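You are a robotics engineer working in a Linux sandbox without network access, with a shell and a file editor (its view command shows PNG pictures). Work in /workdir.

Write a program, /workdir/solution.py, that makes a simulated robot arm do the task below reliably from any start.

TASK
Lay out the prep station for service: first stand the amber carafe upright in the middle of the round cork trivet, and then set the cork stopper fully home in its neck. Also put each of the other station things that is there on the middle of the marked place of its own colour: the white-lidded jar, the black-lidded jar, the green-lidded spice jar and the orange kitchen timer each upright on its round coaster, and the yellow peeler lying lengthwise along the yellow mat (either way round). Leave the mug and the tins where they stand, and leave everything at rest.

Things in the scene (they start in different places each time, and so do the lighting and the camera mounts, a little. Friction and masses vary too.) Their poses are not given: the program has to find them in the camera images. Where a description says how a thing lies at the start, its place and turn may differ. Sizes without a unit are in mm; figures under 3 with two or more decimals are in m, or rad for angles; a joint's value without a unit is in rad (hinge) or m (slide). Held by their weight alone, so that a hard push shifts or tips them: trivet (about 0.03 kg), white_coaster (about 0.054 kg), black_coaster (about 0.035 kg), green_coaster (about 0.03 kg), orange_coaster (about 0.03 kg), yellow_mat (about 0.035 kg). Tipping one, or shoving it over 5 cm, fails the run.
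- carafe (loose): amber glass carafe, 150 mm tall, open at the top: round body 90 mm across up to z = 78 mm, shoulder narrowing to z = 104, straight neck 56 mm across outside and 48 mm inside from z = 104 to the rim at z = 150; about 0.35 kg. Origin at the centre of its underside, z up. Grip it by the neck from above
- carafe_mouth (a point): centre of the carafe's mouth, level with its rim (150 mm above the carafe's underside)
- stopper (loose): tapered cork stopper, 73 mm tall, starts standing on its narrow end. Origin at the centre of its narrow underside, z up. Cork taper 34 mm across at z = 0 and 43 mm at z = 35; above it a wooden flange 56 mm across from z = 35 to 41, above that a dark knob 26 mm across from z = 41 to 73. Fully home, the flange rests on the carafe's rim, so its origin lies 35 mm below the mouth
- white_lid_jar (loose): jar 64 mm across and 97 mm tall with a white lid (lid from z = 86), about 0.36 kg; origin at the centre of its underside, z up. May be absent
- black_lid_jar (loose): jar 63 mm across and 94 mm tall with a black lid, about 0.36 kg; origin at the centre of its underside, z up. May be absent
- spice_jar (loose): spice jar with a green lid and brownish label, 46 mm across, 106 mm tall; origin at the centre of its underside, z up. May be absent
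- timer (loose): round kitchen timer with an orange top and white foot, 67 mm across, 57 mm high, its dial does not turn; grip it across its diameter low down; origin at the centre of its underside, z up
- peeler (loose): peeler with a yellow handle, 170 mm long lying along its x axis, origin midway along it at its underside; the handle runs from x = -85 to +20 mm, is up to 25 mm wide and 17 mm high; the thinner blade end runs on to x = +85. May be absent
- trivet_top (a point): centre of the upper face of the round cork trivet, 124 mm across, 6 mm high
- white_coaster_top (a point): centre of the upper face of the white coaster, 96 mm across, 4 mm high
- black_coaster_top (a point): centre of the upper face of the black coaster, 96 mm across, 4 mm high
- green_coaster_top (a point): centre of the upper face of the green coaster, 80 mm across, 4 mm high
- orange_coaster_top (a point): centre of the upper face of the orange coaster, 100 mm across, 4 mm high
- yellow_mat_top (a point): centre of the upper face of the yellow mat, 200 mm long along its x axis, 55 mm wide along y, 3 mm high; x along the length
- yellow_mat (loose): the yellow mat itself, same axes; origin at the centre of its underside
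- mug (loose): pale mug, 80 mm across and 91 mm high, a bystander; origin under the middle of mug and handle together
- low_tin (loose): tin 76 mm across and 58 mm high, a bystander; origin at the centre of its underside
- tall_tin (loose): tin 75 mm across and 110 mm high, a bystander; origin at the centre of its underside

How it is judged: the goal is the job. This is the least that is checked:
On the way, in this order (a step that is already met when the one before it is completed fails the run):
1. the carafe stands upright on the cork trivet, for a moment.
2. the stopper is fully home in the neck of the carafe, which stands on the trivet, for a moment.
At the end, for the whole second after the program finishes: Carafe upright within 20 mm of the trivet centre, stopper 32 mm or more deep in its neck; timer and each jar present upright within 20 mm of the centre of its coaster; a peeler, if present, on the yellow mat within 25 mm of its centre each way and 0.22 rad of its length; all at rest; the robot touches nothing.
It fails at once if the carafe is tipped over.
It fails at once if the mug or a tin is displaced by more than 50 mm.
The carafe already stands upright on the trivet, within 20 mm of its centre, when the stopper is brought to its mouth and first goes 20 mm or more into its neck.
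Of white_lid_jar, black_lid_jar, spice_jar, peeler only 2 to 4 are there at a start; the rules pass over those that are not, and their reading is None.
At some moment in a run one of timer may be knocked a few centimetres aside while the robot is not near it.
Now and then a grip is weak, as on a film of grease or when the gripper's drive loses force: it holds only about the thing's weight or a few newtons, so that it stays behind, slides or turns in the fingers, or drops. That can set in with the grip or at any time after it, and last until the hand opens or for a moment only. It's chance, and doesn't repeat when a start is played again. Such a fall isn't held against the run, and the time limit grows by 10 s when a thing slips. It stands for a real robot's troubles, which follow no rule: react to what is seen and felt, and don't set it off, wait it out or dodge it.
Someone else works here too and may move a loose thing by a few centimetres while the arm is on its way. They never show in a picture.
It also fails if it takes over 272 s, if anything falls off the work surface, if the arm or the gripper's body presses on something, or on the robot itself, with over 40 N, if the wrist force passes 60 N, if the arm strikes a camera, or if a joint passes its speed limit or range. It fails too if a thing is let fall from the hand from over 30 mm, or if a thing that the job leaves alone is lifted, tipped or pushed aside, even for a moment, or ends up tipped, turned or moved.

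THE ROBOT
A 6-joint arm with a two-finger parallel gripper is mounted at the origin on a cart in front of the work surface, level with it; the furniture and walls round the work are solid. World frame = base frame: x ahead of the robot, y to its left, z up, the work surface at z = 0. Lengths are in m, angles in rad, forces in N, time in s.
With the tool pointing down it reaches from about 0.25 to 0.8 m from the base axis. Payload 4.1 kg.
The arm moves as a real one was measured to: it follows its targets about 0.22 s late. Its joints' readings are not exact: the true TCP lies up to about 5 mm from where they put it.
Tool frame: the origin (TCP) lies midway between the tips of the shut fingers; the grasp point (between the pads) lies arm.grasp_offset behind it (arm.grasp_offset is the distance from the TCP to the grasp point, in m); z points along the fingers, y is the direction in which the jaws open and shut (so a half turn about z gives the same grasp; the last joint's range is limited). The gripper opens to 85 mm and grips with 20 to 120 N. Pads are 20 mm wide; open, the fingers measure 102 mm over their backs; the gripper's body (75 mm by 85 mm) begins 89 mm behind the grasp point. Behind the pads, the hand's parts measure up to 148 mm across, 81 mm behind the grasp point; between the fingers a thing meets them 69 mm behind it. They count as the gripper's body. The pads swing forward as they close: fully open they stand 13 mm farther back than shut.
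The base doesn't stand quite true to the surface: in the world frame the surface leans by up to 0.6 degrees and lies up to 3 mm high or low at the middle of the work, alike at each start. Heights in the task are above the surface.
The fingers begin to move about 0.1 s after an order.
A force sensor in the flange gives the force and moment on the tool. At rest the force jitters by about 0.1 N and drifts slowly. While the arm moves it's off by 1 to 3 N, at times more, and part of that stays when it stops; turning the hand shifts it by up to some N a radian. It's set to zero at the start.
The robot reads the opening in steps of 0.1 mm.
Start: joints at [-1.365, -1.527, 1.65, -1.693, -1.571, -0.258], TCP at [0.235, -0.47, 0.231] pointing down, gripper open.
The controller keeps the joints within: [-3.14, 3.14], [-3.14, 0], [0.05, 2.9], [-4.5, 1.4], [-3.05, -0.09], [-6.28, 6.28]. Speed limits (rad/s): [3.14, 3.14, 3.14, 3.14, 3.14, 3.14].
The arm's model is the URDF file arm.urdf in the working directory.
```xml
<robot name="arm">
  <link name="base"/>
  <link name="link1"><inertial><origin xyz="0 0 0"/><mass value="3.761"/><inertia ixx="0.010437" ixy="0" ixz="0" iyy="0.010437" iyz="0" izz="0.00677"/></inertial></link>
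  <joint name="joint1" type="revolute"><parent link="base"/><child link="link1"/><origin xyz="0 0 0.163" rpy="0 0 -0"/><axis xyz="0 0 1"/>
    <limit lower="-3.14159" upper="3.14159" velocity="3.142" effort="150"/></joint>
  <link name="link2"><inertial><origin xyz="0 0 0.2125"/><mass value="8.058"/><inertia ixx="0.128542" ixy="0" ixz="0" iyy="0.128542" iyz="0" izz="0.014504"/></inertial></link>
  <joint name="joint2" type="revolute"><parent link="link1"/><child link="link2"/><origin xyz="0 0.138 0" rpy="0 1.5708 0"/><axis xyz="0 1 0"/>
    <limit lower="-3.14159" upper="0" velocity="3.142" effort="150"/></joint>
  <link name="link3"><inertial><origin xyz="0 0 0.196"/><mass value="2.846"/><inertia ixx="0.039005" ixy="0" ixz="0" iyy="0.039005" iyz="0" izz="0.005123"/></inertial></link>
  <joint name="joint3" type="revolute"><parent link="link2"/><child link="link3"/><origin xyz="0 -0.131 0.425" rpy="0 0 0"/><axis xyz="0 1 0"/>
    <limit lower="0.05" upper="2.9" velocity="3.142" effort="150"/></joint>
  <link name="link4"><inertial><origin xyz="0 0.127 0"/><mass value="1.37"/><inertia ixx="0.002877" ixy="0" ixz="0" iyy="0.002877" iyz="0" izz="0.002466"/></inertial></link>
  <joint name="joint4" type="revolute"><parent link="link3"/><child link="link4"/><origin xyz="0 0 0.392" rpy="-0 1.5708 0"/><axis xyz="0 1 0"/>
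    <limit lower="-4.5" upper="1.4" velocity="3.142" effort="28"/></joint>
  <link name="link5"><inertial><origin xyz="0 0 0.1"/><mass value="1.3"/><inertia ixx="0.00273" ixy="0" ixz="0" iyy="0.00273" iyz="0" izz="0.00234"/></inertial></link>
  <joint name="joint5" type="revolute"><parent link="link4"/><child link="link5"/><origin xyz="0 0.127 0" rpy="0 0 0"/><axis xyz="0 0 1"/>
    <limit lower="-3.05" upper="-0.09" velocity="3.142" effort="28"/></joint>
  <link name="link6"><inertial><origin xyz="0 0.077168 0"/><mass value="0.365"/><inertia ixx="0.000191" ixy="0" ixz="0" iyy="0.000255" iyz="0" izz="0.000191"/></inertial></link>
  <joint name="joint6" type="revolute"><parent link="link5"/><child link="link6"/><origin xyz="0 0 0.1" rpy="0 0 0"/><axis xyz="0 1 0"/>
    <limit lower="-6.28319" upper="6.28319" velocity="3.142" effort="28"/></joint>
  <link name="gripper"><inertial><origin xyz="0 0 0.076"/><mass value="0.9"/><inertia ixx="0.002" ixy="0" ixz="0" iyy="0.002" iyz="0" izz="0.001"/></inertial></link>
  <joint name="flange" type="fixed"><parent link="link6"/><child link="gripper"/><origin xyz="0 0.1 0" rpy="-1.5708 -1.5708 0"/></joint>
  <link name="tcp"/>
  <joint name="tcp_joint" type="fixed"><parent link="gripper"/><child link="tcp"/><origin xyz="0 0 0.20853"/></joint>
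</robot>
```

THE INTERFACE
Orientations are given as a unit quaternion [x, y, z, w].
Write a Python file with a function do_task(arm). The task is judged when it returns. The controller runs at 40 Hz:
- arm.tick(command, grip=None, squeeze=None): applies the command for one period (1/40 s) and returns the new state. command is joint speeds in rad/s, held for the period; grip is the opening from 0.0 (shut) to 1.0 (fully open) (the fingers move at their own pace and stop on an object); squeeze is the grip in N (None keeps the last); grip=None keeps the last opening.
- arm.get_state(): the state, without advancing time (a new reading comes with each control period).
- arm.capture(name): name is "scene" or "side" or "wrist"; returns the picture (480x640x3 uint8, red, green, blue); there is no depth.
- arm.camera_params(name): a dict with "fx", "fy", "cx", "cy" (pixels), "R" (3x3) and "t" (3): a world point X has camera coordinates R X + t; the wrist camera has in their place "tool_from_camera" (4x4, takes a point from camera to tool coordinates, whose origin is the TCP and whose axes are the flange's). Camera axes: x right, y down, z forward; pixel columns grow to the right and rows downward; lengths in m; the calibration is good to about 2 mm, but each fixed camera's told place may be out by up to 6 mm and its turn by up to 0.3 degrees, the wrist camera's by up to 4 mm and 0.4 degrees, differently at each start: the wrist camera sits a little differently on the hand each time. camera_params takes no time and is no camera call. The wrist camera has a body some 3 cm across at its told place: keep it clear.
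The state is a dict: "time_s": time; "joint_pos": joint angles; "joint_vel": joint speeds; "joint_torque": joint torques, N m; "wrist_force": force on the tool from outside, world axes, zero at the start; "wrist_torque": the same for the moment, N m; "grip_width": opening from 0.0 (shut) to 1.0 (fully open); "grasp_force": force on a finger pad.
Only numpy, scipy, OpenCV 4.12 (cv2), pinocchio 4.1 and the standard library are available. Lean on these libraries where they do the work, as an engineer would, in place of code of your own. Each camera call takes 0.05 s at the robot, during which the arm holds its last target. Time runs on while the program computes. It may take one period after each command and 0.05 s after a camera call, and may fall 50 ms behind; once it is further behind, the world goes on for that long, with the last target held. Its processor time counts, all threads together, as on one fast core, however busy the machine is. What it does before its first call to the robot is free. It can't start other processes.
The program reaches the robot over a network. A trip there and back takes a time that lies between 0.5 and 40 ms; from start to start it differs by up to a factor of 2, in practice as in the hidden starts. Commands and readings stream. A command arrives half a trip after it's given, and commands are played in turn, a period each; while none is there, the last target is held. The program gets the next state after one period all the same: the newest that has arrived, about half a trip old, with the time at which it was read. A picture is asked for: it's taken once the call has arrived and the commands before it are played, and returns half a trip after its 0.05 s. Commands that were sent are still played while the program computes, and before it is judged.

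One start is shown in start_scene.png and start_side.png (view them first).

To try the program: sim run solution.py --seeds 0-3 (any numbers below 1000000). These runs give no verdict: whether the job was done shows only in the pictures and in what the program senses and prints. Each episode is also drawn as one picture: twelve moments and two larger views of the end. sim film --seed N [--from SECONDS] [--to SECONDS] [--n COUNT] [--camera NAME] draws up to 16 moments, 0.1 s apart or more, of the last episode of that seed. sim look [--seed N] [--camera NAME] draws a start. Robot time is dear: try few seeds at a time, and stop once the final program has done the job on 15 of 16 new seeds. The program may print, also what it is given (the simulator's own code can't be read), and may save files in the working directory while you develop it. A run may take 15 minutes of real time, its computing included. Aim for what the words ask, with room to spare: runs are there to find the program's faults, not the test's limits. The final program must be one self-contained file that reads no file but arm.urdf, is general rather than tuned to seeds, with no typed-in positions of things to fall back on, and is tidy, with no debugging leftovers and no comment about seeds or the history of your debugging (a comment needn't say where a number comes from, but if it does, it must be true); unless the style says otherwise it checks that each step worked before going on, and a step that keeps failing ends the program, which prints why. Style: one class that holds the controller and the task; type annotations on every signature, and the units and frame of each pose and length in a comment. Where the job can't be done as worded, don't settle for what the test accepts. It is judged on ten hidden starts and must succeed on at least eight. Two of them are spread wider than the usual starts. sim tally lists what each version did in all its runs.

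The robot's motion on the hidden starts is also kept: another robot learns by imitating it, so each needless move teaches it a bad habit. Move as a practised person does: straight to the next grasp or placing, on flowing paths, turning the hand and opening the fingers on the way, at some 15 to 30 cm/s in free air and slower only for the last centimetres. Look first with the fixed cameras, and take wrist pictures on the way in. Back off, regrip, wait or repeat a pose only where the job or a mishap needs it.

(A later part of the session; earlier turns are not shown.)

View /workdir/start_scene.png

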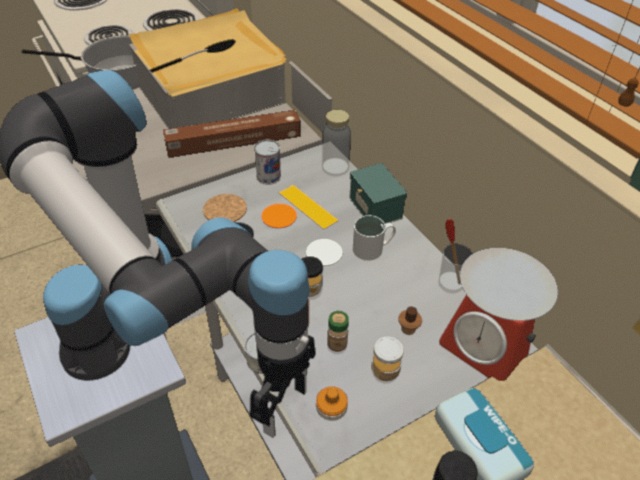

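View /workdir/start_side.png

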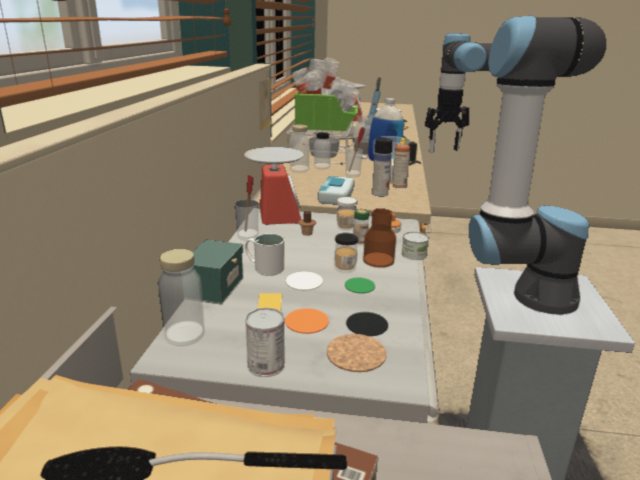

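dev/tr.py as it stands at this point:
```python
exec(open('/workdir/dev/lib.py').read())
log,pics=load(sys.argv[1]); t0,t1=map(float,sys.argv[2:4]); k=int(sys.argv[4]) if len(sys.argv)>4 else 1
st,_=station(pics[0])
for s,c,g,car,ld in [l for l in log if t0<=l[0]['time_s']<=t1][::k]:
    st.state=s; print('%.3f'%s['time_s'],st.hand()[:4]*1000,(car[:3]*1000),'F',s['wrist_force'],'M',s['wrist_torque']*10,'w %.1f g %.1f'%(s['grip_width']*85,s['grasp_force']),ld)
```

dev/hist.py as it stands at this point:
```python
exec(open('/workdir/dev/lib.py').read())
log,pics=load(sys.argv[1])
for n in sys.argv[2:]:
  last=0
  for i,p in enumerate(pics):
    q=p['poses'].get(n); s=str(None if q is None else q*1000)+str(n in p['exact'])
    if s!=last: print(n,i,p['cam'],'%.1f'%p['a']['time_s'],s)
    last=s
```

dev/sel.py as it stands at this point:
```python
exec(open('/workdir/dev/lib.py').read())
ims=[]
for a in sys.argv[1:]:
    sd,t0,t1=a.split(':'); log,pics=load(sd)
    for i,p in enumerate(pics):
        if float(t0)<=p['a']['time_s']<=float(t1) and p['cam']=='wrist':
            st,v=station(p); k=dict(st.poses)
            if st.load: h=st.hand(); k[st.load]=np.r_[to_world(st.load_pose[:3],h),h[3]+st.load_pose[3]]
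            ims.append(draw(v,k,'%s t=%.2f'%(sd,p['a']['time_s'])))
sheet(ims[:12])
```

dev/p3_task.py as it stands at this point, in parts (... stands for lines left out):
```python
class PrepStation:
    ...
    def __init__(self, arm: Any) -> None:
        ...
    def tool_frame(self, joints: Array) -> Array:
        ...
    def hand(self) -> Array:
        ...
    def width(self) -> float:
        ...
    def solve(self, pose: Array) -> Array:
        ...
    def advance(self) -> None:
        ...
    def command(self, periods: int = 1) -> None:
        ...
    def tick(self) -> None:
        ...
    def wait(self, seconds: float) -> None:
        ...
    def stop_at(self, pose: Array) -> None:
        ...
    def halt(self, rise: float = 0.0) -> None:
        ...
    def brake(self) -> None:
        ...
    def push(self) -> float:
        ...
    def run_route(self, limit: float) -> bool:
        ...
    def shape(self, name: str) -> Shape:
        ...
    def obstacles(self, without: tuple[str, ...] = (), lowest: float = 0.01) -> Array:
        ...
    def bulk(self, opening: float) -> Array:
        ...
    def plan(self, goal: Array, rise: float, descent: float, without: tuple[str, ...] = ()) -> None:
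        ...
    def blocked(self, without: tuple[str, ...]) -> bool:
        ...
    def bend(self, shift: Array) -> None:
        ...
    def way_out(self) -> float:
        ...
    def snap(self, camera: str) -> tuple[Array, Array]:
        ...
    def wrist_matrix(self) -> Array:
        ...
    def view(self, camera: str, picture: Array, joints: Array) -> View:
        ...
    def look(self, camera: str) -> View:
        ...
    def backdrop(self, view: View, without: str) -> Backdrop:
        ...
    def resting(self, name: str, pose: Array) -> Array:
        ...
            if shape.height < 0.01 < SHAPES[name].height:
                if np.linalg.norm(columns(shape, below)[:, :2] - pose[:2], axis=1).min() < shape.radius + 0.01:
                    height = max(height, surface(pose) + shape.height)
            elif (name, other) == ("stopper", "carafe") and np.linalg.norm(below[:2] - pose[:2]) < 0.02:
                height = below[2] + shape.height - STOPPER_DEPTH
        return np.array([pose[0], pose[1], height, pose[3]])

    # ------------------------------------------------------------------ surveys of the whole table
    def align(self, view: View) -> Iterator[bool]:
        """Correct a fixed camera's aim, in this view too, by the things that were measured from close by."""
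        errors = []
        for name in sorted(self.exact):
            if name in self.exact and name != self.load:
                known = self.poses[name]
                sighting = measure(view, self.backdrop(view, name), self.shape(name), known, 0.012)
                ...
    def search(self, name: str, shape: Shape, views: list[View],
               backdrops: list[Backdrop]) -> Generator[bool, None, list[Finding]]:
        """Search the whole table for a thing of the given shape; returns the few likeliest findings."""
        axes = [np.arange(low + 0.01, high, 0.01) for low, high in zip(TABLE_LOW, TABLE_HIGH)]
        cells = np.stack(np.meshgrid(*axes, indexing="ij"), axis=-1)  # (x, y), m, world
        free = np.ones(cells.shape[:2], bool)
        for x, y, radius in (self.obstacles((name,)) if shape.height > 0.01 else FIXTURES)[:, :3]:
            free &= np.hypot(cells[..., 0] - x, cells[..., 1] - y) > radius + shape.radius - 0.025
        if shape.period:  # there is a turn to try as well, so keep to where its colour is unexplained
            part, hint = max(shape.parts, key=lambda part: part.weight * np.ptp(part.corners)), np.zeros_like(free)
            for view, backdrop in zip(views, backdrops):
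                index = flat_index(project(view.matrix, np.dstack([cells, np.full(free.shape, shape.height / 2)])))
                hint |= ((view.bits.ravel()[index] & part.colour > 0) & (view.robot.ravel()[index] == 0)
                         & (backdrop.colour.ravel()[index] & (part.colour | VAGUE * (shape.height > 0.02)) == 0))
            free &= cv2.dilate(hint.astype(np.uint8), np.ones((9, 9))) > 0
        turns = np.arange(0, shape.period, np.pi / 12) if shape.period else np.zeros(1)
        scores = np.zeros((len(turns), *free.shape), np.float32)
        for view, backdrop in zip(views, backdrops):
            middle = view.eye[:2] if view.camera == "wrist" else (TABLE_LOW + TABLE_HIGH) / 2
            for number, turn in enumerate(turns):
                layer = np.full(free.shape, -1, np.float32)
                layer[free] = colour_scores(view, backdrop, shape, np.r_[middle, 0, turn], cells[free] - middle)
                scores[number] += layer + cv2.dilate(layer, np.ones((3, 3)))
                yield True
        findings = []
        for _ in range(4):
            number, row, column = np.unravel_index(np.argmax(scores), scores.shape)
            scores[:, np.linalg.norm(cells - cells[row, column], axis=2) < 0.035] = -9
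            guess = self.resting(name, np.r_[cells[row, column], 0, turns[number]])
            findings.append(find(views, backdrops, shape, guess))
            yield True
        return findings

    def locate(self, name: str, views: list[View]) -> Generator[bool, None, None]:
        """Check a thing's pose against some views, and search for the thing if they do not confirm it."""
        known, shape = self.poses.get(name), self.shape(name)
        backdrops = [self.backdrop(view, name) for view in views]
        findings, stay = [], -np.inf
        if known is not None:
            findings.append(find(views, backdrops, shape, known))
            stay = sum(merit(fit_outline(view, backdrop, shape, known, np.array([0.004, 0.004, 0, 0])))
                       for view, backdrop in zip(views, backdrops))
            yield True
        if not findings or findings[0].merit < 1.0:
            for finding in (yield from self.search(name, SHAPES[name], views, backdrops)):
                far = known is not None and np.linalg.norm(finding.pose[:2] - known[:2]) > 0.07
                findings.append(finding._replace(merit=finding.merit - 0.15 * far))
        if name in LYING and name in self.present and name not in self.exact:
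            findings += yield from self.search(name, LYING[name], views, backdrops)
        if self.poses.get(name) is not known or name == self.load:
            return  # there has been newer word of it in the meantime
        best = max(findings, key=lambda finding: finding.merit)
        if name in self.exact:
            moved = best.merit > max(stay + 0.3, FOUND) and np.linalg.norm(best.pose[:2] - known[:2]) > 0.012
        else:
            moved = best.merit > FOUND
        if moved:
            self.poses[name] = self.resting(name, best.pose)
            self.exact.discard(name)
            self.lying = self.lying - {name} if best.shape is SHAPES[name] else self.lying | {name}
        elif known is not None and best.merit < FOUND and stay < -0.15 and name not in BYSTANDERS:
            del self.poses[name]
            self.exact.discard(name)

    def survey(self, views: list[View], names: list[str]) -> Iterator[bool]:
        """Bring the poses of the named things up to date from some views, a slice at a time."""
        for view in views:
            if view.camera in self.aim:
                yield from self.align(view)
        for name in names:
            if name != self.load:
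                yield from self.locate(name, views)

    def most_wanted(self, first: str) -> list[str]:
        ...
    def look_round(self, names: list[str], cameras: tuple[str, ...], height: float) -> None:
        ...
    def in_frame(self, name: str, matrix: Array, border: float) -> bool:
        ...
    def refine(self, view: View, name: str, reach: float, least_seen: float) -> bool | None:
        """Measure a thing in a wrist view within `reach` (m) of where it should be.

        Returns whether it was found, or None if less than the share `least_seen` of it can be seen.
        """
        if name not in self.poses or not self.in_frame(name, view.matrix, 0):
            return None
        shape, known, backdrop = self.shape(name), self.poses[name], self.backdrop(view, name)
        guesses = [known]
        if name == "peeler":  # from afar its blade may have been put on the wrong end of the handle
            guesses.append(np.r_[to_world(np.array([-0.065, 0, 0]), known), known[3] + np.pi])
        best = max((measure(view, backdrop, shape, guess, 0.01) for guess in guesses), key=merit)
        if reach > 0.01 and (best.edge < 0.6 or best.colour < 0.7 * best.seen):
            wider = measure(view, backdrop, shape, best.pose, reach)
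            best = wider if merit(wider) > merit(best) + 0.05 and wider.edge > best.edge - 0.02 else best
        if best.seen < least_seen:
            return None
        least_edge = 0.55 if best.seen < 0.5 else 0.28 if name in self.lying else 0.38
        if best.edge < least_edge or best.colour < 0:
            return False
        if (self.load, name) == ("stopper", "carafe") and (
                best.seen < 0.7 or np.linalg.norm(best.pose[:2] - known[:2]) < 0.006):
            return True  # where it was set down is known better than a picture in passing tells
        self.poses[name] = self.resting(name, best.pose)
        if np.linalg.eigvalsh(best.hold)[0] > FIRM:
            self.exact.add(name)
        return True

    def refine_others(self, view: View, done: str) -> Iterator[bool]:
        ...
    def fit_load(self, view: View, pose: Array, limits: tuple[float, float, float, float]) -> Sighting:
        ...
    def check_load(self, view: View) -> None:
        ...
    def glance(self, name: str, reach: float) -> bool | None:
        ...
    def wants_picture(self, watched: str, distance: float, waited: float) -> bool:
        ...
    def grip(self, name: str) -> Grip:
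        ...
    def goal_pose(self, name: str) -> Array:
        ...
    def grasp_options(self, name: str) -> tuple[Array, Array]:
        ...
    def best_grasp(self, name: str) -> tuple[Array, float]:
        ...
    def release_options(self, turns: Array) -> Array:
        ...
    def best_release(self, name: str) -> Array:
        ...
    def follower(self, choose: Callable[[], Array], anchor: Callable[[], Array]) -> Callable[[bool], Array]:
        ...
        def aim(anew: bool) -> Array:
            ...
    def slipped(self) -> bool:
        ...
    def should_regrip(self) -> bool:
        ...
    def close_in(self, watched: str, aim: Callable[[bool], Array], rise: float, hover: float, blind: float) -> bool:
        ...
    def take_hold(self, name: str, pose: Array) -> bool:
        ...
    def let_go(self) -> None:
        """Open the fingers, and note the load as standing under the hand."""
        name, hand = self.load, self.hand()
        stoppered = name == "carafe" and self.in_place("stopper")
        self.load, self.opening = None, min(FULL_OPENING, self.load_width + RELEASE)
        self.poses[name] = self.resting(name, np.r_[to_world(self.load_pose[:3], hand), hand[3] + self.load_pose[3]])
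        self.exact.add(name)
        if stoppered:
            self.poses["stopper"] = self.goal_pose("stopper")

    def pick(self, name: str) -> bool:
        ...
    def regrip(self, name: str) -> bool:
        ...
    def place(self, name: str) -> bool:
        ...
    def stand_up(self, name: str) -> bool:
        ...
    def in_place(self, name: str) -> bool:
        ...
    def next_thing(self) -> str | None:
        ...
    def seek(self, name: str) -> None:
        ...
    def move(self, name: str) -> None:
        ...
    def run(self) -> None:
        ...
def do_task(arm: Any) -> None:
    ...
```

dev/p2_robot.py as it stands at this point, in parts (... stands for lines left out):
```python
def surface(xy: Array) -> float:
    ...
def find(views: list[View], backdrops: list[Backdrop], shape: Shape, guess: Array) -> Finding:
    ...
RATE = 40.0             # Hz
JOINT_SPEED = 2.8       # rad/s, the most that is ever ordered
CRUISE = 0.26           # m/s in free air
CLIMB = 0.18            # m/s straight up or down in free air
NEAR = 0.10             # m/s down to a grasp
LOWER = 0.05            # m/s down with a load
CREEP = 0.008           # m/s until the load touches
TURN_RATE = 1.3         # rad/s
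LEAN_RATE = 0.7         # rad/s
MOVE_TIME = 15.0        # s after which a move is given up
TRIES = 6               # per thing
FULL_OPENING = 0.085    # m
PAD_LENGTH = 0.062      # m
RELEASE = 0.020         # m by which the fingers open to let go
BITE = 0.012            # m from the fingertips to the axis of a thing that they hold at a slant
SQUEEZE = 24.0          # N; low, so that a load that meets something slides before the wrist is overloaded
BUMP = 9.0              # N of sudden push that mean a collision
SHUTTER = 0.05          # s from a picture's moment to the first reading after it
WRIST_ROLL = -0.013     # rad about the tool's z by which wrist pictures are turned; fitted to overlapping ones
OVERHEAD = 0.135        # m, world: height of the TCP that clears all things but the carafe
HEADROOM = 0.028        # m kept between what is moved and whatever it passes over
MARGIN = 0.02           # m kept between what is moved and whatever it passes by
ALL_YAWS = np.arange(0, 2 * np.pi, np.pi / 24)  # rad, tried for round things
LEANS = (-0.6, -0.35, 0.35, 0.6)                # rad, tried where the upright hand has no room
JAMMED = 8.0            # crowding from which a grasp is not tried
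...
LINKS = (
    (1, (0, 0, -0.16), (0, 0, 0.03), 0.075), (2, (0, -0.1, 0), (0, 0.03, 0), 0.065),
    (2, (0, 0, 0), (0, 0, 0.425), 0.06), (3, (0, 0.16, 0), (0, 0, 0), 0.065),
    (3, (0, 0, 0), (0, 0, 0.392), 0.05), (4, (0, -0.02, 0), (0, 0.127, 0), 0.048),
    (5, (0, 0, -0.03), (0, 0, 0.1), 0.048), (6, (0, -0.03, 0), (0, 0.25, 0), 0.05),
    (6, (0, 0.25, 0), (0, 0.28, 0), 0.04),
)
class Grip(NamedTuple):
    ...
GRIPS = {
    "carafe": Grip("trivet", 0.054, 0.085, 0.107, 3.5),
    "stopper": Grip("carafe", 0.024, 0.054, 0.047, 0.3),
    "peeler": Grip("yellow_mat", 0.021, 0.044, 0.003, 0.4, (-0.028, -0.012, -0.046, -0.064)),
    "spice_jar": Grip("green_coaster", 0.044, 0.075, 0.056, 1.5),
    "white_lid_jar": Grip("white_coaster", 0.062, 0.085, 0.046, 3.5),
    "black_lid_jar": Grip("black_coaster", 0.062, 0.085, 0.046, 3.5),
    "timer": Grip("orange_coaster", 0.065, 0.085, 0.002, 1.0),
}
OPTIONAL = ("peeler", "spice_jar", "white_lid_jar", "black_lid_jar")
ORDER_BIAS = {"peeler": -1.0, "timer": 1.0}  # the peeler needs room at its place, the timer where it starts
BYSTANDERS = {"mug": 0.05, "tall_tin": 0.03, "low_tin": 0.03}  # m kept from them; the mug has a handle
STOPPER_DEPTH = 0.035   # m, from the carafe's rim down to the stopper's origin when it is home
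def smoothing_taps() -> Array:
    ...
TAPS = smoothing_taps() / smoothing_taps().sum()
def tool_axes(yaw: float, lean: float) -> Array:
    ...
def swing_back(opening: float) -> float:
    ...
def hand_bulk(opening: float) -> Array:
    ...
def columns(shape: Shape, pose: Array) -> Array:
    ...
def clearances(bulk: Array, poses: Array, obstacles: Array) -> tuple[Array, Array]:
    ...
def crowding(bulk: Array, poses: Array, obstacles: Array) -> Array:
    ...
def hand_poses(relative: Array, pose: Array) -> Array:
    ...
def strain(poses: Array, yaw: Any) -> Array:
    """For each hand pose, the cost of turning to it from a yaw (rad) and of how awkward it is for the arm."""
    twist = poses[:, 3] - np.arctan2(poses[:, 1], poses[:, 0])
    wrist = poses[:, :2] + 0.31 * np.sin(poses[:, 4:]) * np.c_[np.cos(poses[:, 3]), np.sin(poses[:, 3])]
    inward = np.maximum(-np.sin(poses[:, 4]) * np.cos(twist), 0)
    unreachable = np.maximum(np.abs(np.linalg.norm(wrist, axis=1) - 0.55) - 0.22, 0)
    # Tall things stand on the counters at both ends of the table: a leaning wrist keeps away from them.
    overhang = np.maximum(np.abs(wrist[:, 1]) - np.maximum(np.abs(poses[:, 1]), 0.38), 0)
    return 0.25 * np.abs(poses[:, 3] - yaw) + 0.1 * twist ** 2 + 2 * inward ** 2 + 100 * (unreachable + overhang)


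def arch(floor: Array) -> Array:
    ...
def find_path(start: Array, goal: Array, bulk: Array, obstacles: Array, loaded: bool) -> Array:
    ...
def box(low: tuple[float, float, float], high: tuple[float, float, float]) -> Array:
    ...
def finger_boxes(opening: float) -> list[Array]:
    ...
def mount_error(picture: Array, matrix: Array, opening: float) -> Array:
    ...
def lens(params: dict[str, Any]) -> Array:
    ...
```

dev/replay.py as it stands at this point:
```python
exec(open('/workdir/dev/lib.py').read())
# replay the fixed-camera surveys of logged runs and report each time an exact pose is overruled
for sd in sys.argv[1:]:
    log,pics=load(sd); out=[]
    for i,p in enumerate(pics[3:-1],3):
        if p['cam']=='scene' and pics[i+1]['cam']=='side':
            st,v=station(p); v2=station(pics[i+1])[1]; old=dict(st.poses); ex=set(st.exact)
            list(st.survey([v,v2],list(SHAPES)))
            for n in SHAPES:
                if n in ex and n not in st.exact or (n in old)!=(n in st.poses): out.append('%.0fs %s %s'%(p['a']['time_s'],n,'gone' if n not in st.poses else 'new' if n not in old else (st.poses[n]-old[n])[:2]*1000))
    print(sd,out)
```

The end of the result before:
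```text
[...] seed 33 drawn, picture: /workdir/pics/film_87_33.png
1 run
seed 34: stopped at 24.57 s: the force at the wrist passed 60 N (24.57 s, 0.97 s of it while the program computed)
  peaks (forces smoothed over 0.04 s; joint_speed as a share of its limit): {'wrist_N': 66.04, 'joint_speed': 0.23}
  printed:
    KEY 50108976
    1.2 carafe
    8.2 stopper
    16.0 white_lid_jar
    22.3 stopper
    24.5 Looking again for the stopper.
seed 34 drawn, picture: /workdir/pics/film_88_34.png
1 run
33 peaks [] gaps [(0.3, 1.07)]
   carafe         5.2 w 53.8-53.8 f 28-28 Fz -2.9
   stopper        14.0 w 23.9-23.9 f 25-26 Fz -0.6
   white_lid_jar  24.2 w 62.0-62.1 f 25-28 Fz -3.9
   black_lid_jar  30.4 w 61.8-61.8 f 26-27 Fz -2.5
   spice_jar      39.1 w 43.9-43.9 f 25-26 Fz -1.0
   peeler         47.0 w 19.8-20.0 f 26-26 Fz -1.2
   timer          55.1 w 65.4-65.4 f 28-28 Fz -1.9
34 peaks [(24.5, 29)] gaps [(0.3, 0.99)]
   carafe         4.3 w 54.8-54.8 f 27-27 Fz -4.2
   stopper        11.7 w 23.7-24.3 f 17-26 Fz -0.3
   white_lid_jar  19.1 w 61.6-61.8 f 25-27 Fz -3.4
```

```bash
cd /workdir && python dev/tr.py 34 11.2 16.5 4;python dev/tr.py 34 23.8 25 3; python dev/hist.py 34 stopper carafe; python dev/sel.py 34:10:25
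```

View /workdir/pics/film_88_34.png

View /workdir/pics/w.png

```text
11.217 [  656.1  -272.5    52.2 -1047.2] [ 656.3 -272.5   49.5] F [ 0.2 -0.8  0.3] M [ 4.9  2.9 -0.1] w 54.0 g 0.0 None
11.375 [  656.3  -272.5    49.9 -1047.2] [ 656.3 -272.5   49.5] F [ 0.5 -0.7  0. ] M [ 4.9  2.8 -0.2] w 53.5 g 0.0 None
11.525 [  656.3  -272.5    49.6 -1047.2] [ 656.3 -272.5   49.5] F [ 0.7 -0.9  0.3] M [ 5.   2.8 -0.2] w 32.0 g 0.0 None
11.625 [  656.4  -272.6    49.8 -1047.2] [ 656.3 -272.5   49.5] F [ 0.5 -1.1  1.4] M [ 3.8  1.9 -0.1] w 23.7 g 26.2 None
11.775 [  656.5  -272.6    49.7 -1047.2] [ 656.3 -272.5   54. ] F [ 0.7 -0.9  1.8] M [ 3.7  2.  -0. ] w 23.7 g 26.2 stopper
11.875 [  656.5  -272.6    49.8 -1047.2] [ 656.3 -272.5   72. ] F [ 0.7 -1.1  1.3] M [3.8 1.7 0.1] w 23.7 g 26.2 stopper
11.975 [  656.3  -272.5    50.  -1047.2] [ 641.7 -267.8   87. ] F [ 0.5 -0.9 -0.9] M [ 5.6  3.4 -0.2] w 23.7 g 26.0 stopper
12.075 [  656.   -272.4    52.8 -1047.2] [ 621.9 -259.1  101.5] F [ 1.1 -1.1 -1.3] M [ 5.7  3.1 -0.1] w 23.7 g 26.0 stopper
12.175 [  654.5  -271.9    60.1 -1047.2] [ 604.3 -247.7  116.7] F [ 1.1 -0.8 -1.2] M [ 5.4  2.6 -0.1] w 23.7 g 26.0 stopper
12.275 [  649.   -269.9    72.  -1047.3] [ 588.8 -234.   132.4] F [ 1.7 -1.4 -0.6] M [5.  2.3 0.1] w 23.7 g 26.0 stopper
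12.375 [  638.1  -265.2    86.5 -1047.3] [ 573.9 -215.4  142.4] F [ 1.2 -2.1 -0.2] M [ 4.8  2.3 -0.2] w 23.7 g 26.0 stopper
12.533 [  613.4  -251.2   110.4 -1047.3] [ 556.3 -183.5  156.2] F [ 0.8 -1.5  0.1] M [ 4.6  3.1 -0.2] w 24.3 g 17.1 stopper
12.633 [  598.   -238.9   123.7 -1047.5] [ 547.3 -160.8  165.2] F [ 0.3 -1.7 -0.4] M [ 4.7  3.4 -0.4] w 24.3 g 17.1 stopper
12.733 [  583.4  -222.9   136.  -1047.5] [ 539.5 -137.7  174.1] F [-0.7 -1.7  0.1] M [ 4.7  3.6 -0.5] w 24.3 g 17.1 stopper
12.833 [  570.4  -204.    146.6 -1047.5] [ 532.2 -114.4  183. ] F [ 0.6 -1.7 -0.2] M [ 5.   3.6 -0.4] w 24.3 g 17.1 stopper
12.933 [  559.2  -183.    156.1 -1047.5] [524.7 -91.1 191.9] F [ 1.1 -0.2 -0.7] M [ 5.2  3.5 -0.5] w 24.3 g 17.1 stopper
13.083 [  545.3  -149.    169.7 -1047.5] [511.5 -56.9 205.1] F [ 0.1 -0.2 -0.1] M [ 6.2  3.6 -0.2] w 24.3 g 17.1 stopper
13.183 [  537.5  -126.5   178.4 -1047.3] [500.6 -35.9 213.3] F [ 0.8 -1.1 -1.2] M [ 5.3  3.1 -0.1] w 24.3 g 17.1 stopper
13.283 [  529.6  -103.4   187.2 -1047.3] [489.  -18.6 220.2] F [ 1.2 -1.7 -0.4] M [ 5.4  3.2 -0.3] w 24.3 g 17.1 stopper
13.383 [  521.2   -80.5   195.9 -1047.3] [477.2  -5.1 225.9] F [ 0.6 -1.6  0.1] M [ 5.5  3.1 -0.2] w 24.3 g 17.1 stopper
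13.533 [  506.7   -48.2   208.5 -1047.1] [460.1   8.9 232.7] F [ 1.8 -0.8 -0.4] M [ 5.5  2.7 -0.1] w 24.3 g 17.1 stopper
13.633 [  495.8   -29.9   215.7 -1047.1] [454.3  13.  232.4] F [ 1.2 -0.4 -0.7] M [ 5.9  3.1 -0.1] w 24.3 g 17.1 stopper
13.733 [  484.3   -14.5   222.1 -1047. ] [454.3  13.  227.4] F [ 1.  -0.3 -1.2] M [ 5.9  3.3 -0.2] w 24.3 g 17.1 stopper
13.883 [  468.3     2.    228.8 -1046.9] [454.3  13.  219.9] F [ 0.4 -0.2 -0.3] M [ 5.9  3.8 -0.2] w 24.3 g 17.1 stopper
13.983 [  460.8     8.3   230.2 -1046.8] [454.3  13.  214.9] F [ 0.4 -0.2 -1. ] M [ 5.8  3.6 -0.3] w 24.3 g 17.1 stopper
14.083 [  456.7    11.4   228.5 -1046.9] [454.3  13.  209.9] F [ 0.4 -0.6 -0.3] M [ 5.5  3.6 -0.3] w 24.3 g 17.1 stopper
14.183 [  455.1    12.6   224.7 -1047. ] [454.3  13.  204.9] F [ 0.5 -1.3 -0.2] M [ 5.4  3.3 -0.3] w 24.3 g 17.1 stopper
14.342 [  454.5    12.9   217.1 -1047.1] [454.3  13.  197.4] F [ 0.5 -1.  -0.4] M [ 5.6  3.3 -0.3] w 24.3 g 17.1 stopper
14.442 [  454.4    13.    212.4 -1047.1] [454.3  13.  192.4] F [ 0.8 -1.  -0.4] M [ 5.4  3.  -0.2] w 24.3 g 17.1 stopper
14.542 [  454.4    13.    207.5 -1047.2] [454.3  13.  187.4] F [ 0.6 -1.3 -0.3] M [ 5.3  3.  -0.2] w 24.3 g 17.1 stopper
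14.642 [  454.4    13.    202.6 -1047.2] [454.3  13.  182.4] F [ 1.1 -0.9 -0.4] M [ 5.3  3.2 -0.3] w 24.3 g 17.1 stopper
14.742 [  454.4    13.    197.6 -1047.2] [454.3  13.  177.4] F [ 0.5 -0.8  0. ] M [ 5.5  3.1 -0.2] w 24.3 g 17.1 stopper
14.842 [  454.4    13.    192.6 -1047.2] [454.3  13.  173.6] F [ 1.  -0.9 -0.1] M [ 5.3  3.1 -0.2] w 24.3 g 17.1 stopper
14.942 [  454.4    13.    187.6 -1047.2] [454.3  13.  172.8] F [ 0.8 -1.1 -0.2] M [ 5.5  3.1 -0.1] w 24.3 g 17.1 stopper
15.042 [  454.3    13.    182.8 -1047.2] [454.3  13.  172. ] F [ 0.8 -0.9 -0.6] M [ 5.6  3.1 -0.3] w 24.3 g 17.1 stopper
15.142 [  454.3    13.    178.4 -1047.2] [454.3  13.  171.2] F [ 0.6 -0.5 -0.5] M [ 5.5  3.1 -0.2] w 24.3 g 17.1 stopper
15.242 [  454.3    13.    175.3 -1047.2] [454.3  13.  170.4] F [ 0.9 -0.8 -0.5] M [ 5.5  3.2 -0.2] w 24.3 g 17.1 stopper
15.342 [  454.3    13.    173.3 -1047.2] [454.3  13.  169.6] F [ 0.7 -0.9 -0.6] M [ 5.4  3.1 -0.1] w 24.3 g 17.1 stopper
15.442 [  454.3    13.    172.1 -1047.2] [454.3  13.  168.8] F [ 0.8 -0.9 -0.2] M [ 5.4  3.  -0.2] w 24.3 g 17.1 stopper
15.542 [  454.3    13.    171.2 -1047.2] [454.3  13.  168. ] F [ 0.8 -0.6 -0.6] M [ 5.3  3.1 -0.3] w 24.3 g 17.1 stopper
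15.642 [  454.3    13.    170.4 -1047.2] [454.3  13.  167.2] F [ 0.5 -0.6  1.5] M [ 4.2  2.9 -0.5] w 24.3 g 17.3 stopper
15.792 [  454.4    13.    169.8 -1047.2] [454.4  13.  170.6] F [ 0.5 -0.9  0.3] M [ 5.   2.8 -0.2] w 26.8 g 0.0 None
16.000 [  454.4    13.    170.4 -1047.2] [454.4  13.  170.6] F [ 0.7 -0.8  0.2] M [ 5.   2.8 -0.1] w 43.7 g 0.0 None
16.100 [  454.4    13.    170.5 -1047.2] [454.4  13.  188.6] F [ 0.7 -0.9  0.3] M [ 4.8  2.8 -0.1] w 43.7 g 0.0 None
16.200 [  454.3    13.    170.8 -1047.2] [454.4  13.  206.6] F [ 0.8 -1.1  0. ] M [ 5.   2.9 -0.3] w 43.7 g 0.0 None
16.300 [  454.3    13.    172.9 -1047.2] [454.4  13.  224.6] F [ 0.7 -1.1 -1. ] M [ 5.1  3.  -0.1] w 43.7 g 0.0 None
16.400 [  454.3    13.    179.2 -1047.2] [453.3   1.5 227.3] F [ 0.3 -1.  -1.2] M [ 5.2  3.1 -0.2] w 43.7 g 0.0 None
23.808 [ 723.9  -39.6  135.6 -910.6] [812.7 -94.6 135.2] F [-0.3 -1.5 -0. ] M [ 1.8  1.6 -0.1] w 54.0 g 0.0 None
23.883 [ 740.6  -49.8  135.5 -896.7] [ 827.1 -104.   134.3] F [-0.1 -1.3 -0.3] M [ 2.4  1.9 -0.2] w 54.0 g 0.0 None
23.958 [ 757.4  -59.9  135.3 -882.9] [ 840.  -111.9  130.6] F [-0.1  0.5 -0.4] M [ 3.   2.4 -0.1] w 54.0 g 0.0 None
24.092 [ 786.9  -78.2  134.8 -858.5] [ 858.3 -123.2  125.4] F [ 1.  -1.7 -0.5] M [3.7 2.9 0. ] w 54.0 g 0.0 None
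24.167 [ 801.7  -87.4  134.2 -846.5] [ 867.8 -129.   122.6] F [-0.1  0.3  0.1] M [ 4.5  3.9 -0.1] w 54.0 g 0.0 None
24.242 [ 816.2  -96.5  133.2 -834.7] [ 876.5 -134.3  120.1] F [ 1.1 -0.4  0.1] M [ 4.7  4.2 -0.1] w 54.0 g 0.0 None
24.317 [ 829.7 -105.1  131.4 -823.9] [ 877.1 -134.7  113. ] F [ 1.3 -2.  -0.1] M [ 5.   4.6 -0.3] w 54.0 g 0.0 None
24.392 [ 842.1 -112.7  129.  -813.8] [ 877.1 -134.7  103. ] F [ 1.5 -1.6  1.3] M [ 5.4  5.1 -0.3] w 54.0 g 0.0 None
24.517 [ 859.2 -123.4  123.8 -799.9] [ 877.1 -134.7   93. ] F [ 1.9 -2.2  0.5] M [ 5.8  5.9 -0.2] w 54.0 g 0.0 None
stopper 0 wrist 0.0 NoneFalse
stopper 3 wrist 2.3 [ 660.  -262.8   -0.2    0. ]False
stopper 5 wrist 3.1 [ 653.9 -270.2   -0.2    0. ]True
stopper 18 wrist 10.2 [ 653.1 -269.1   -0.2    0. ]True
stopper 20 scene 11.3 [ 654.2 -268.8   -0.2    0. ]True
stopper 28 scene 15.7 [  452.2    16.8   120.8 -1047.2]True
stopper 36 scene 18.8 [ 872.  -130.     1.4    0. ]False
stopper 42 wrist 21.1 [ 871.5 -128.1    1.4    0. ]False
stopper 46 wrist 24.0 [ 872.2 -129.8    1.4    0. ]False
carafe 0 wrist 0.0 NoneFalse
carafe 3 wrist 2.3 [ 547.7 -376.    -1.2    0. ]False
carafe 4 wrist 2.7 [ 544.6 -379.1   -1.2    0. ]True
carafe 5 wrist 3.1 [ 547.2 -378.3   -1.2    0. ]True
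carafe 6 scene 3.9 [ 545.8 -378.8   -1.2    0. ]True
carafe 14 scene 7.9 [  452.3    16.3     5.8 -1047.2]True
carafe 17 wrist 9.8 [  452.2    16.8     5.8 -1047.2]True
```

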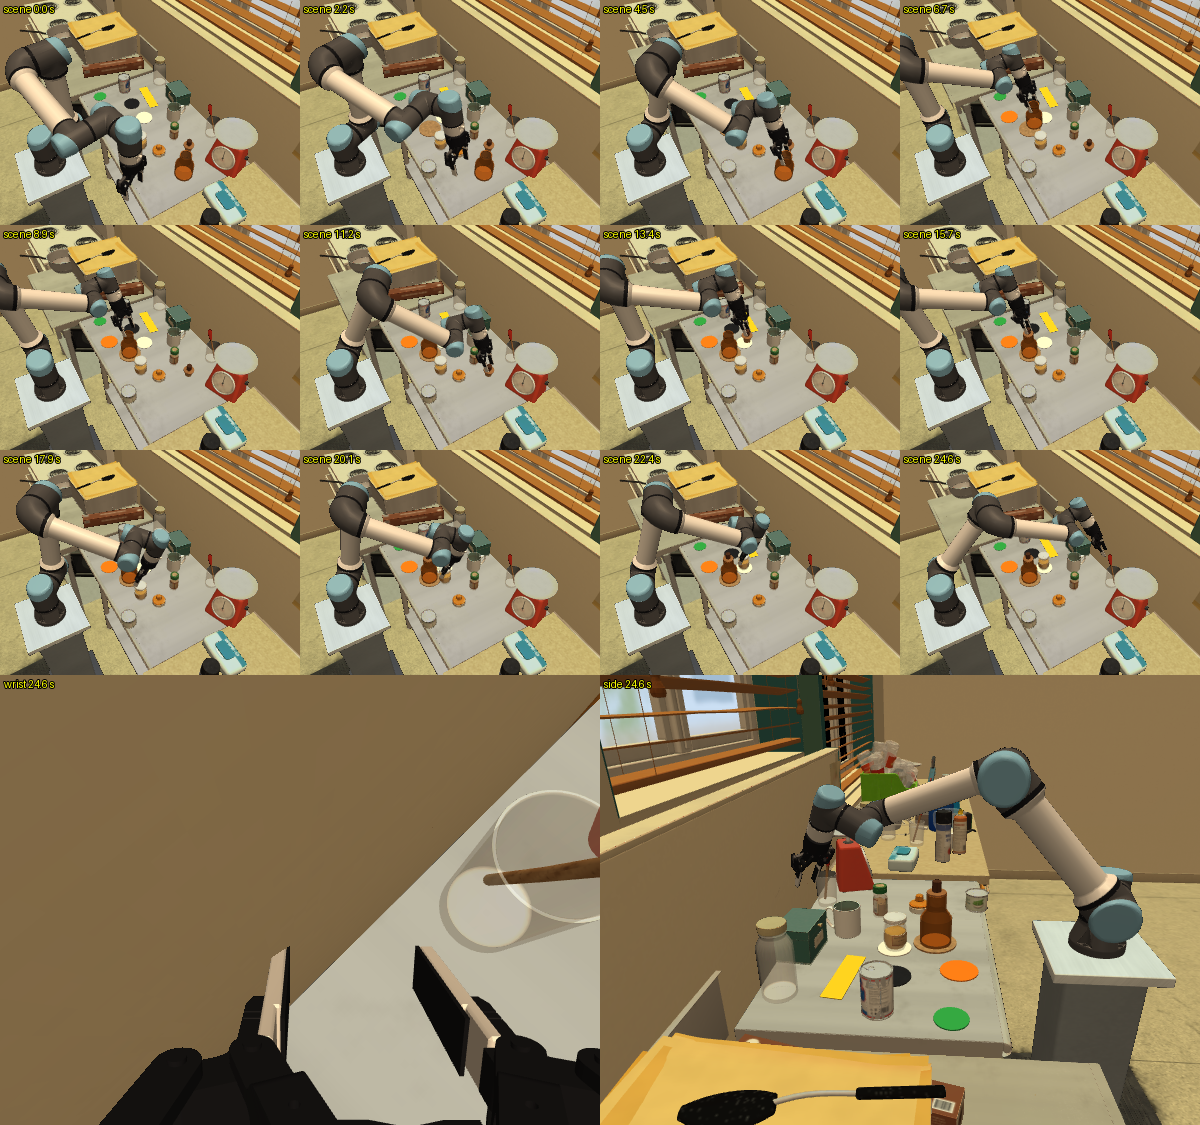

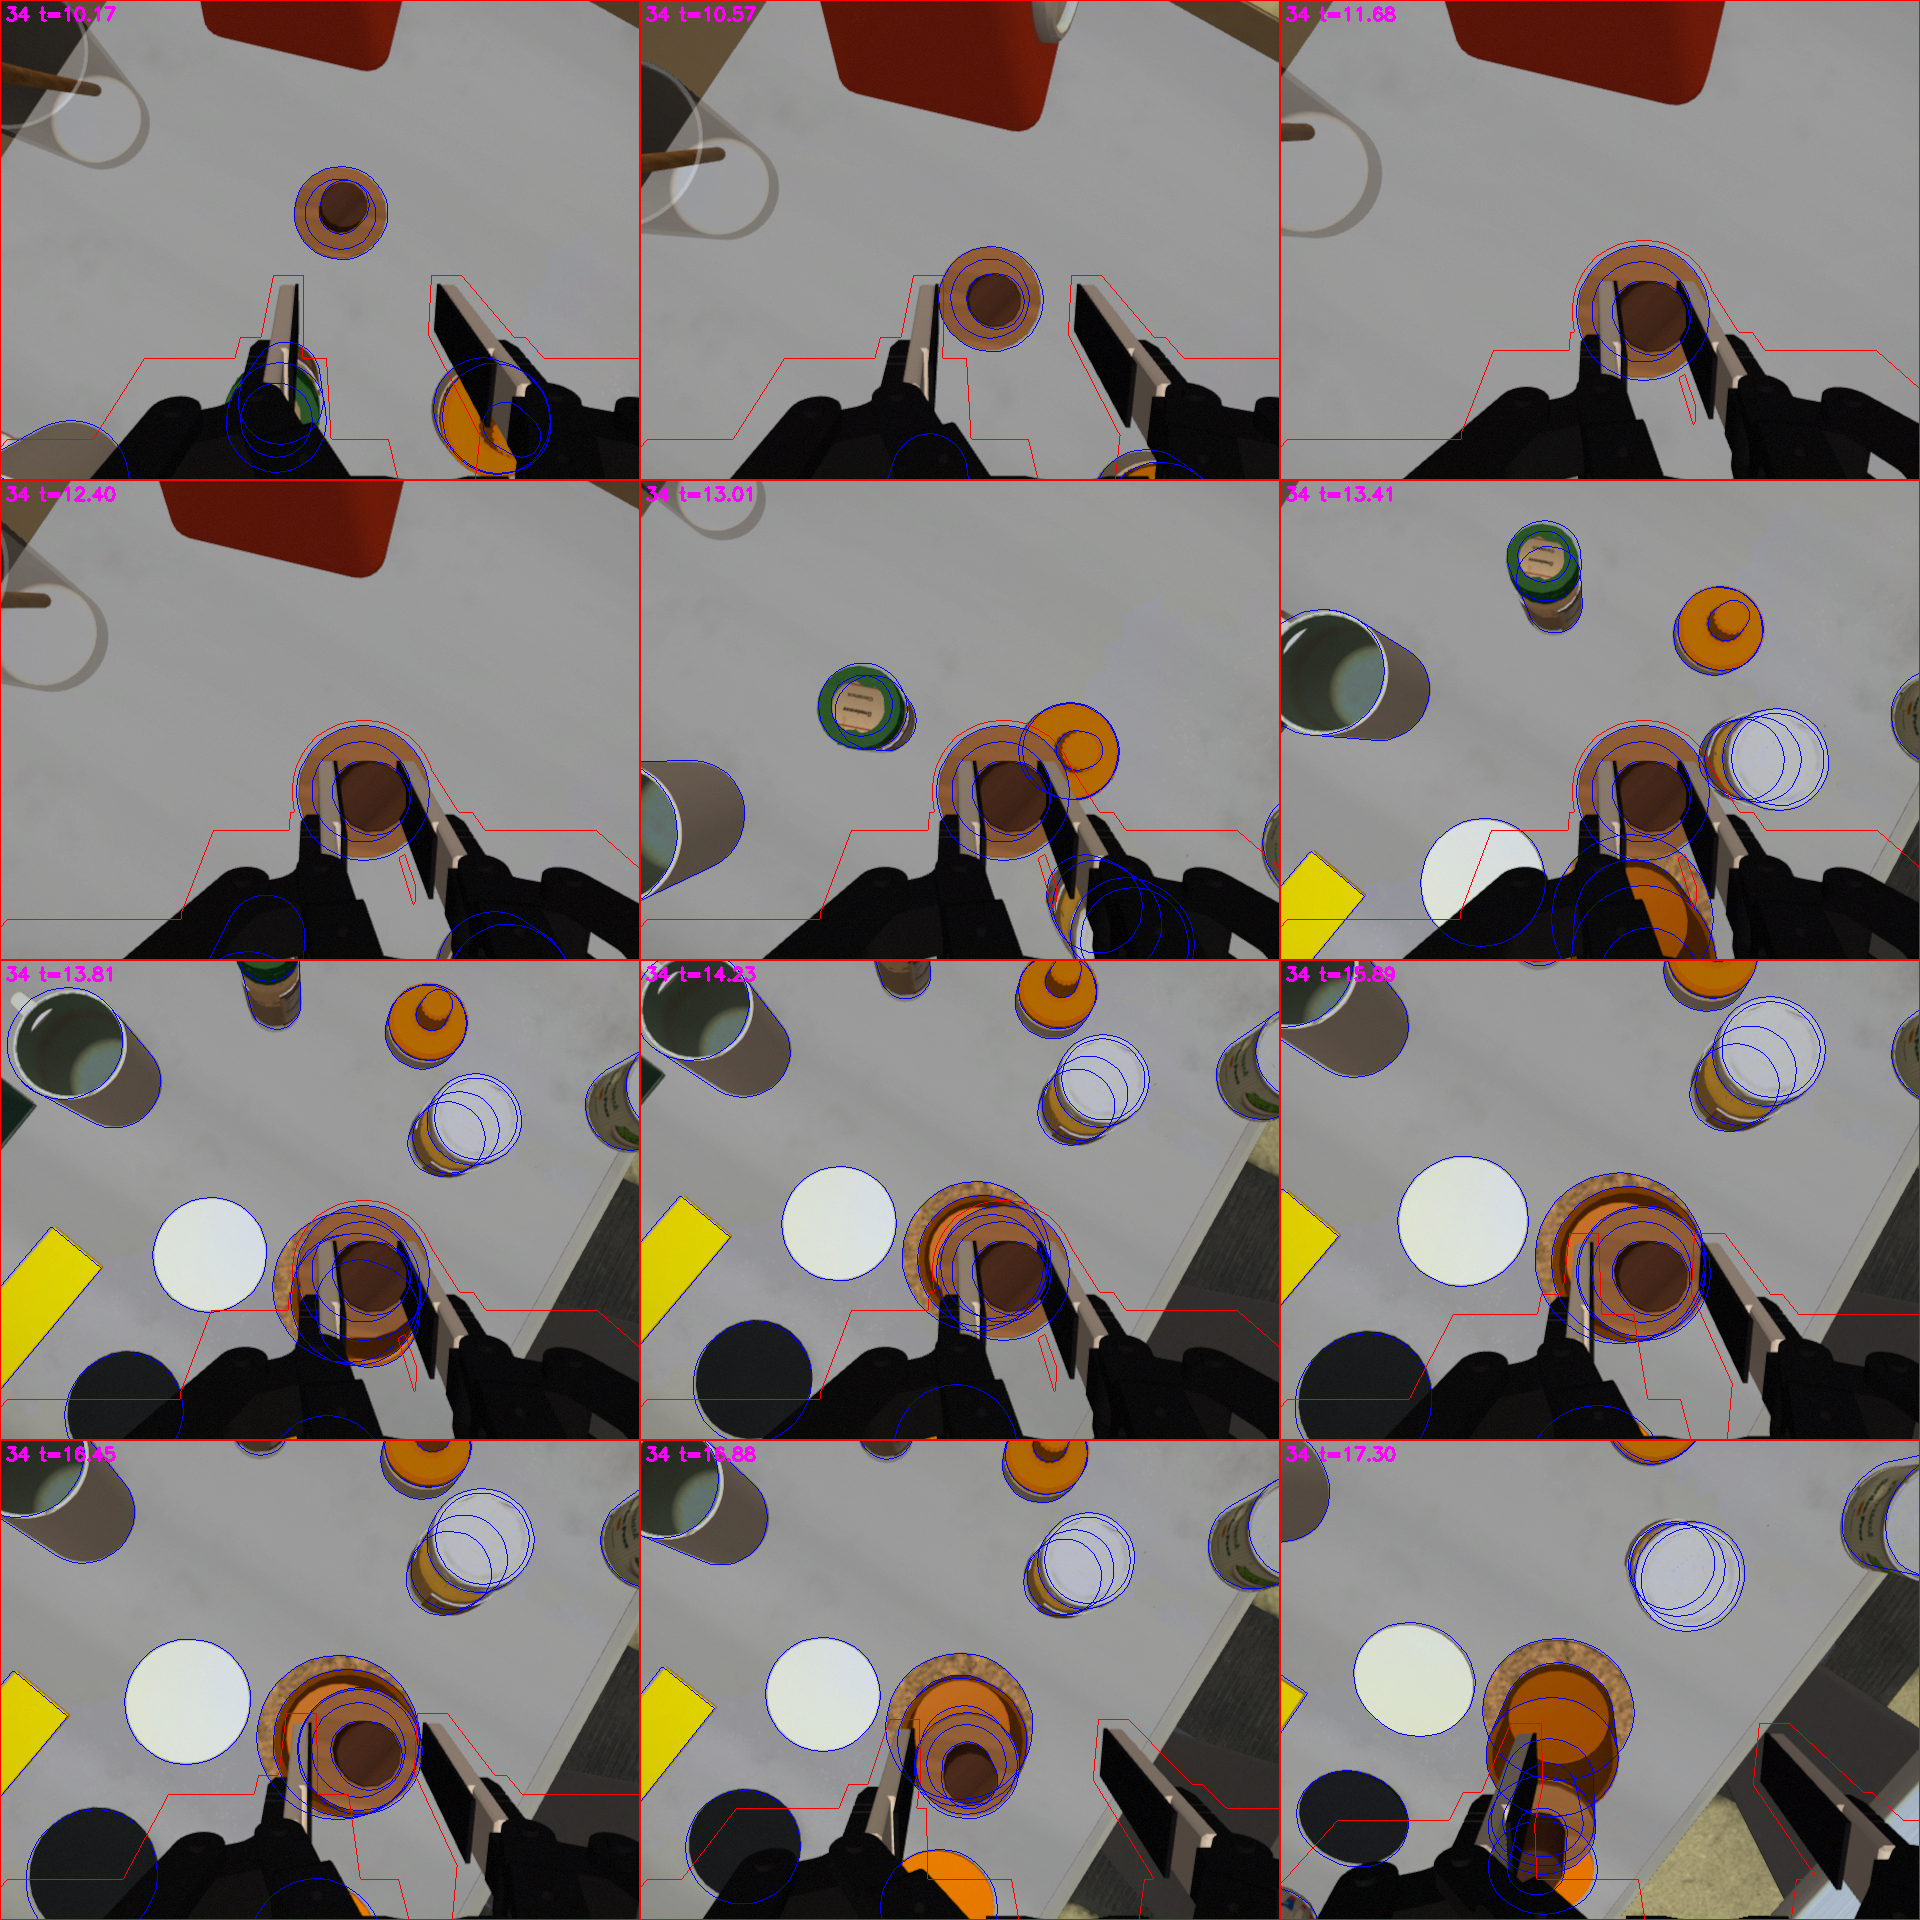

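```bash
cd /workdir && cp data/r34.pkl data/rW34.pkl; python - <<'P'
p='/workdir/dev/p3_task.py'; s=open(p).read()
def rep(a,b):
    global s
    assert s.count(a)==1,a
    s=s.replace(a,b)
rep('''    # ------------------------------------------------------------------ surveys of the whole table
''','''    def note(self, name: str, pose: Array) -> None:
        """Note a thing as resting at a pose (world); a stopper that is in the carafe goes with it."""
        stoppered = name == "carafe" and self.in_place("stopper")
        self.poses[name] = self.resting(name, pose)
        if stoppered:
            self.poses["stopper"] = self.goal_pose("stopper")

    # ------------------------------------------------------------------ surveys of the whole table
''')
rep('''        free = np.ones(cells.shape[:2], bool)
''','''        free = cells[..., 0] < TABLE_HIGH[0] - 0.06  # the wall behind the table has the stopper's colour
''')
rep('''                findings.append(finding._replace(merit=finding.merit - 0.15 * far))
''','''                findings.append(finding._replace(merit=finding.merit - 0.15 * far))
''')
rep('''                far = known is not None and np.linalg.norm(finding.pose[:2] - known[:2]) > 0.07
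                findings.append(finding._replace(merit=finding.merit - 0.15 * far))
''','''                jump = 0.0 if known is None else np.linalg.norm(finding.pose[:2] - known[:2])
                if jump < 0.09 or name not in self.exact or stay < -0.15:  # knocks are small
                    findings.append(finding._replace(merit=finding.merit - 0.15 * (jump > 0.07)))
''')
rep('''        if moved:
            self.poses[name] = self.resting(name, best.pose)
''','''        if moved:
            self.note(name, best.pose)
''')
rep('''        for name in names:
            if name != self.load:
''','''        for name in names:
            if name != self.load and not (name == "stopper" and name in self.exact and self.in_place(name)):
''')
rep('''        self.poses[name] = self.resting(name, best.pose)
        if np.linalg.eigvalsh''','''        self.note(name, best.pose)
        if np.linalg.eigvalsh''')
rep('''        stoppered = name == "carafe" and self.in_place("stopper")
        self.load, self.opening = None''','''        self.load, self.opening = None''')
rep('''        self.poses[name] = self.resting(name, np.r_[to_world(self.load_pose[:3], hand), hand[3] + self.load_pose[3]])
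        self.exact.add(name)
        if stoppered:
            self.poses["stopper"] = self.goal_pose("stopper")
''','''        self.note(name, np.r_[to_world(self.load_pose[:3], hand), hand[3] + self.load_pose[3]])
        self.exact.add(name)
''')
rep('''        """Bring the poses of the named things up to date from some views, a slice at a time."""''',
'''        """Bring the poses of the named things, a seated stopper apart, up to date from some views."""''')
open(p,'w').write(s)
p='/workdir/dev/p2_robot.py'; s=open(p).read()
rep('''    # Tall things stand on the counters at both ends of the table: a leaning wrist keeps away from them.
    overhang = np.maximum(np.abs(wrist[:, 1]) - np.maximum(np.abs(poses[:, 1]), 0.38), 0)
''','''    # A leaning wrist keeps away from the tall things at the table's ends, and the camera from the wall.
    camera = poses[:, 0] + (0.11 + 0.2 * np.sin(poses[:, 4])) * np.cos(poses[:, 3])
    overhang = np.maximum(np.abs(wrist[:, 1]) - np.maximum(np.abs(poses[:, 1]), 0.38), 0)
    overhang += np.maximum(camera - TABLE_HIGH[0], 0)
''')
open(p,'w').write(s)
P
cat > dev/wall.py <<'P'
exec(open('/workdir/dev/lib.py').read())
log,pics=load('W34'); p=[p for p in pics if p['cam']=='wrist'][-1]; st,v=station(p); sheet([draw(v,{})],n=1)
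g=v.rgb.astype(int); m=(g[...,0]-g[...,2]>20)
for r in (30,100,170):
    c=np.argmin(m[r,5:])+5; ray=np.array([c,r,1])@np.linalg.inv(v.matrix[:,:3]).T; print((v.eye-ray*v.eye[2]/ray[2])*1000)
P
python dev/wall.py; python dev/replay.py W34 24 25 26 27 28 29 30 31 32 33
```

```text
[ 874.1 -384.     0. ]
[ 874.7 -302.4   -0. ]
[ 875.3 -226.5    0. ]
W34 []
24 ['45s timer [-56.6  18.4]']
25 []
26 ['18s timer [ 52.  -23.9]', '36s mug [-0.1 15.3]']
27 []
28 []
29 []
30 ['22s peeler new']
31 ['8s peeler new', '40s timer [-28.8 -11.6]']
32 ['20s stopper gone', '29s timer [-17.4  42.9]', '48s spice_jar gone', '51s black_lid_jar new', '57s peeler new', '61s black_lid_jar new', '83s black_lid_jar new']
33 ['5s peeler new']
```

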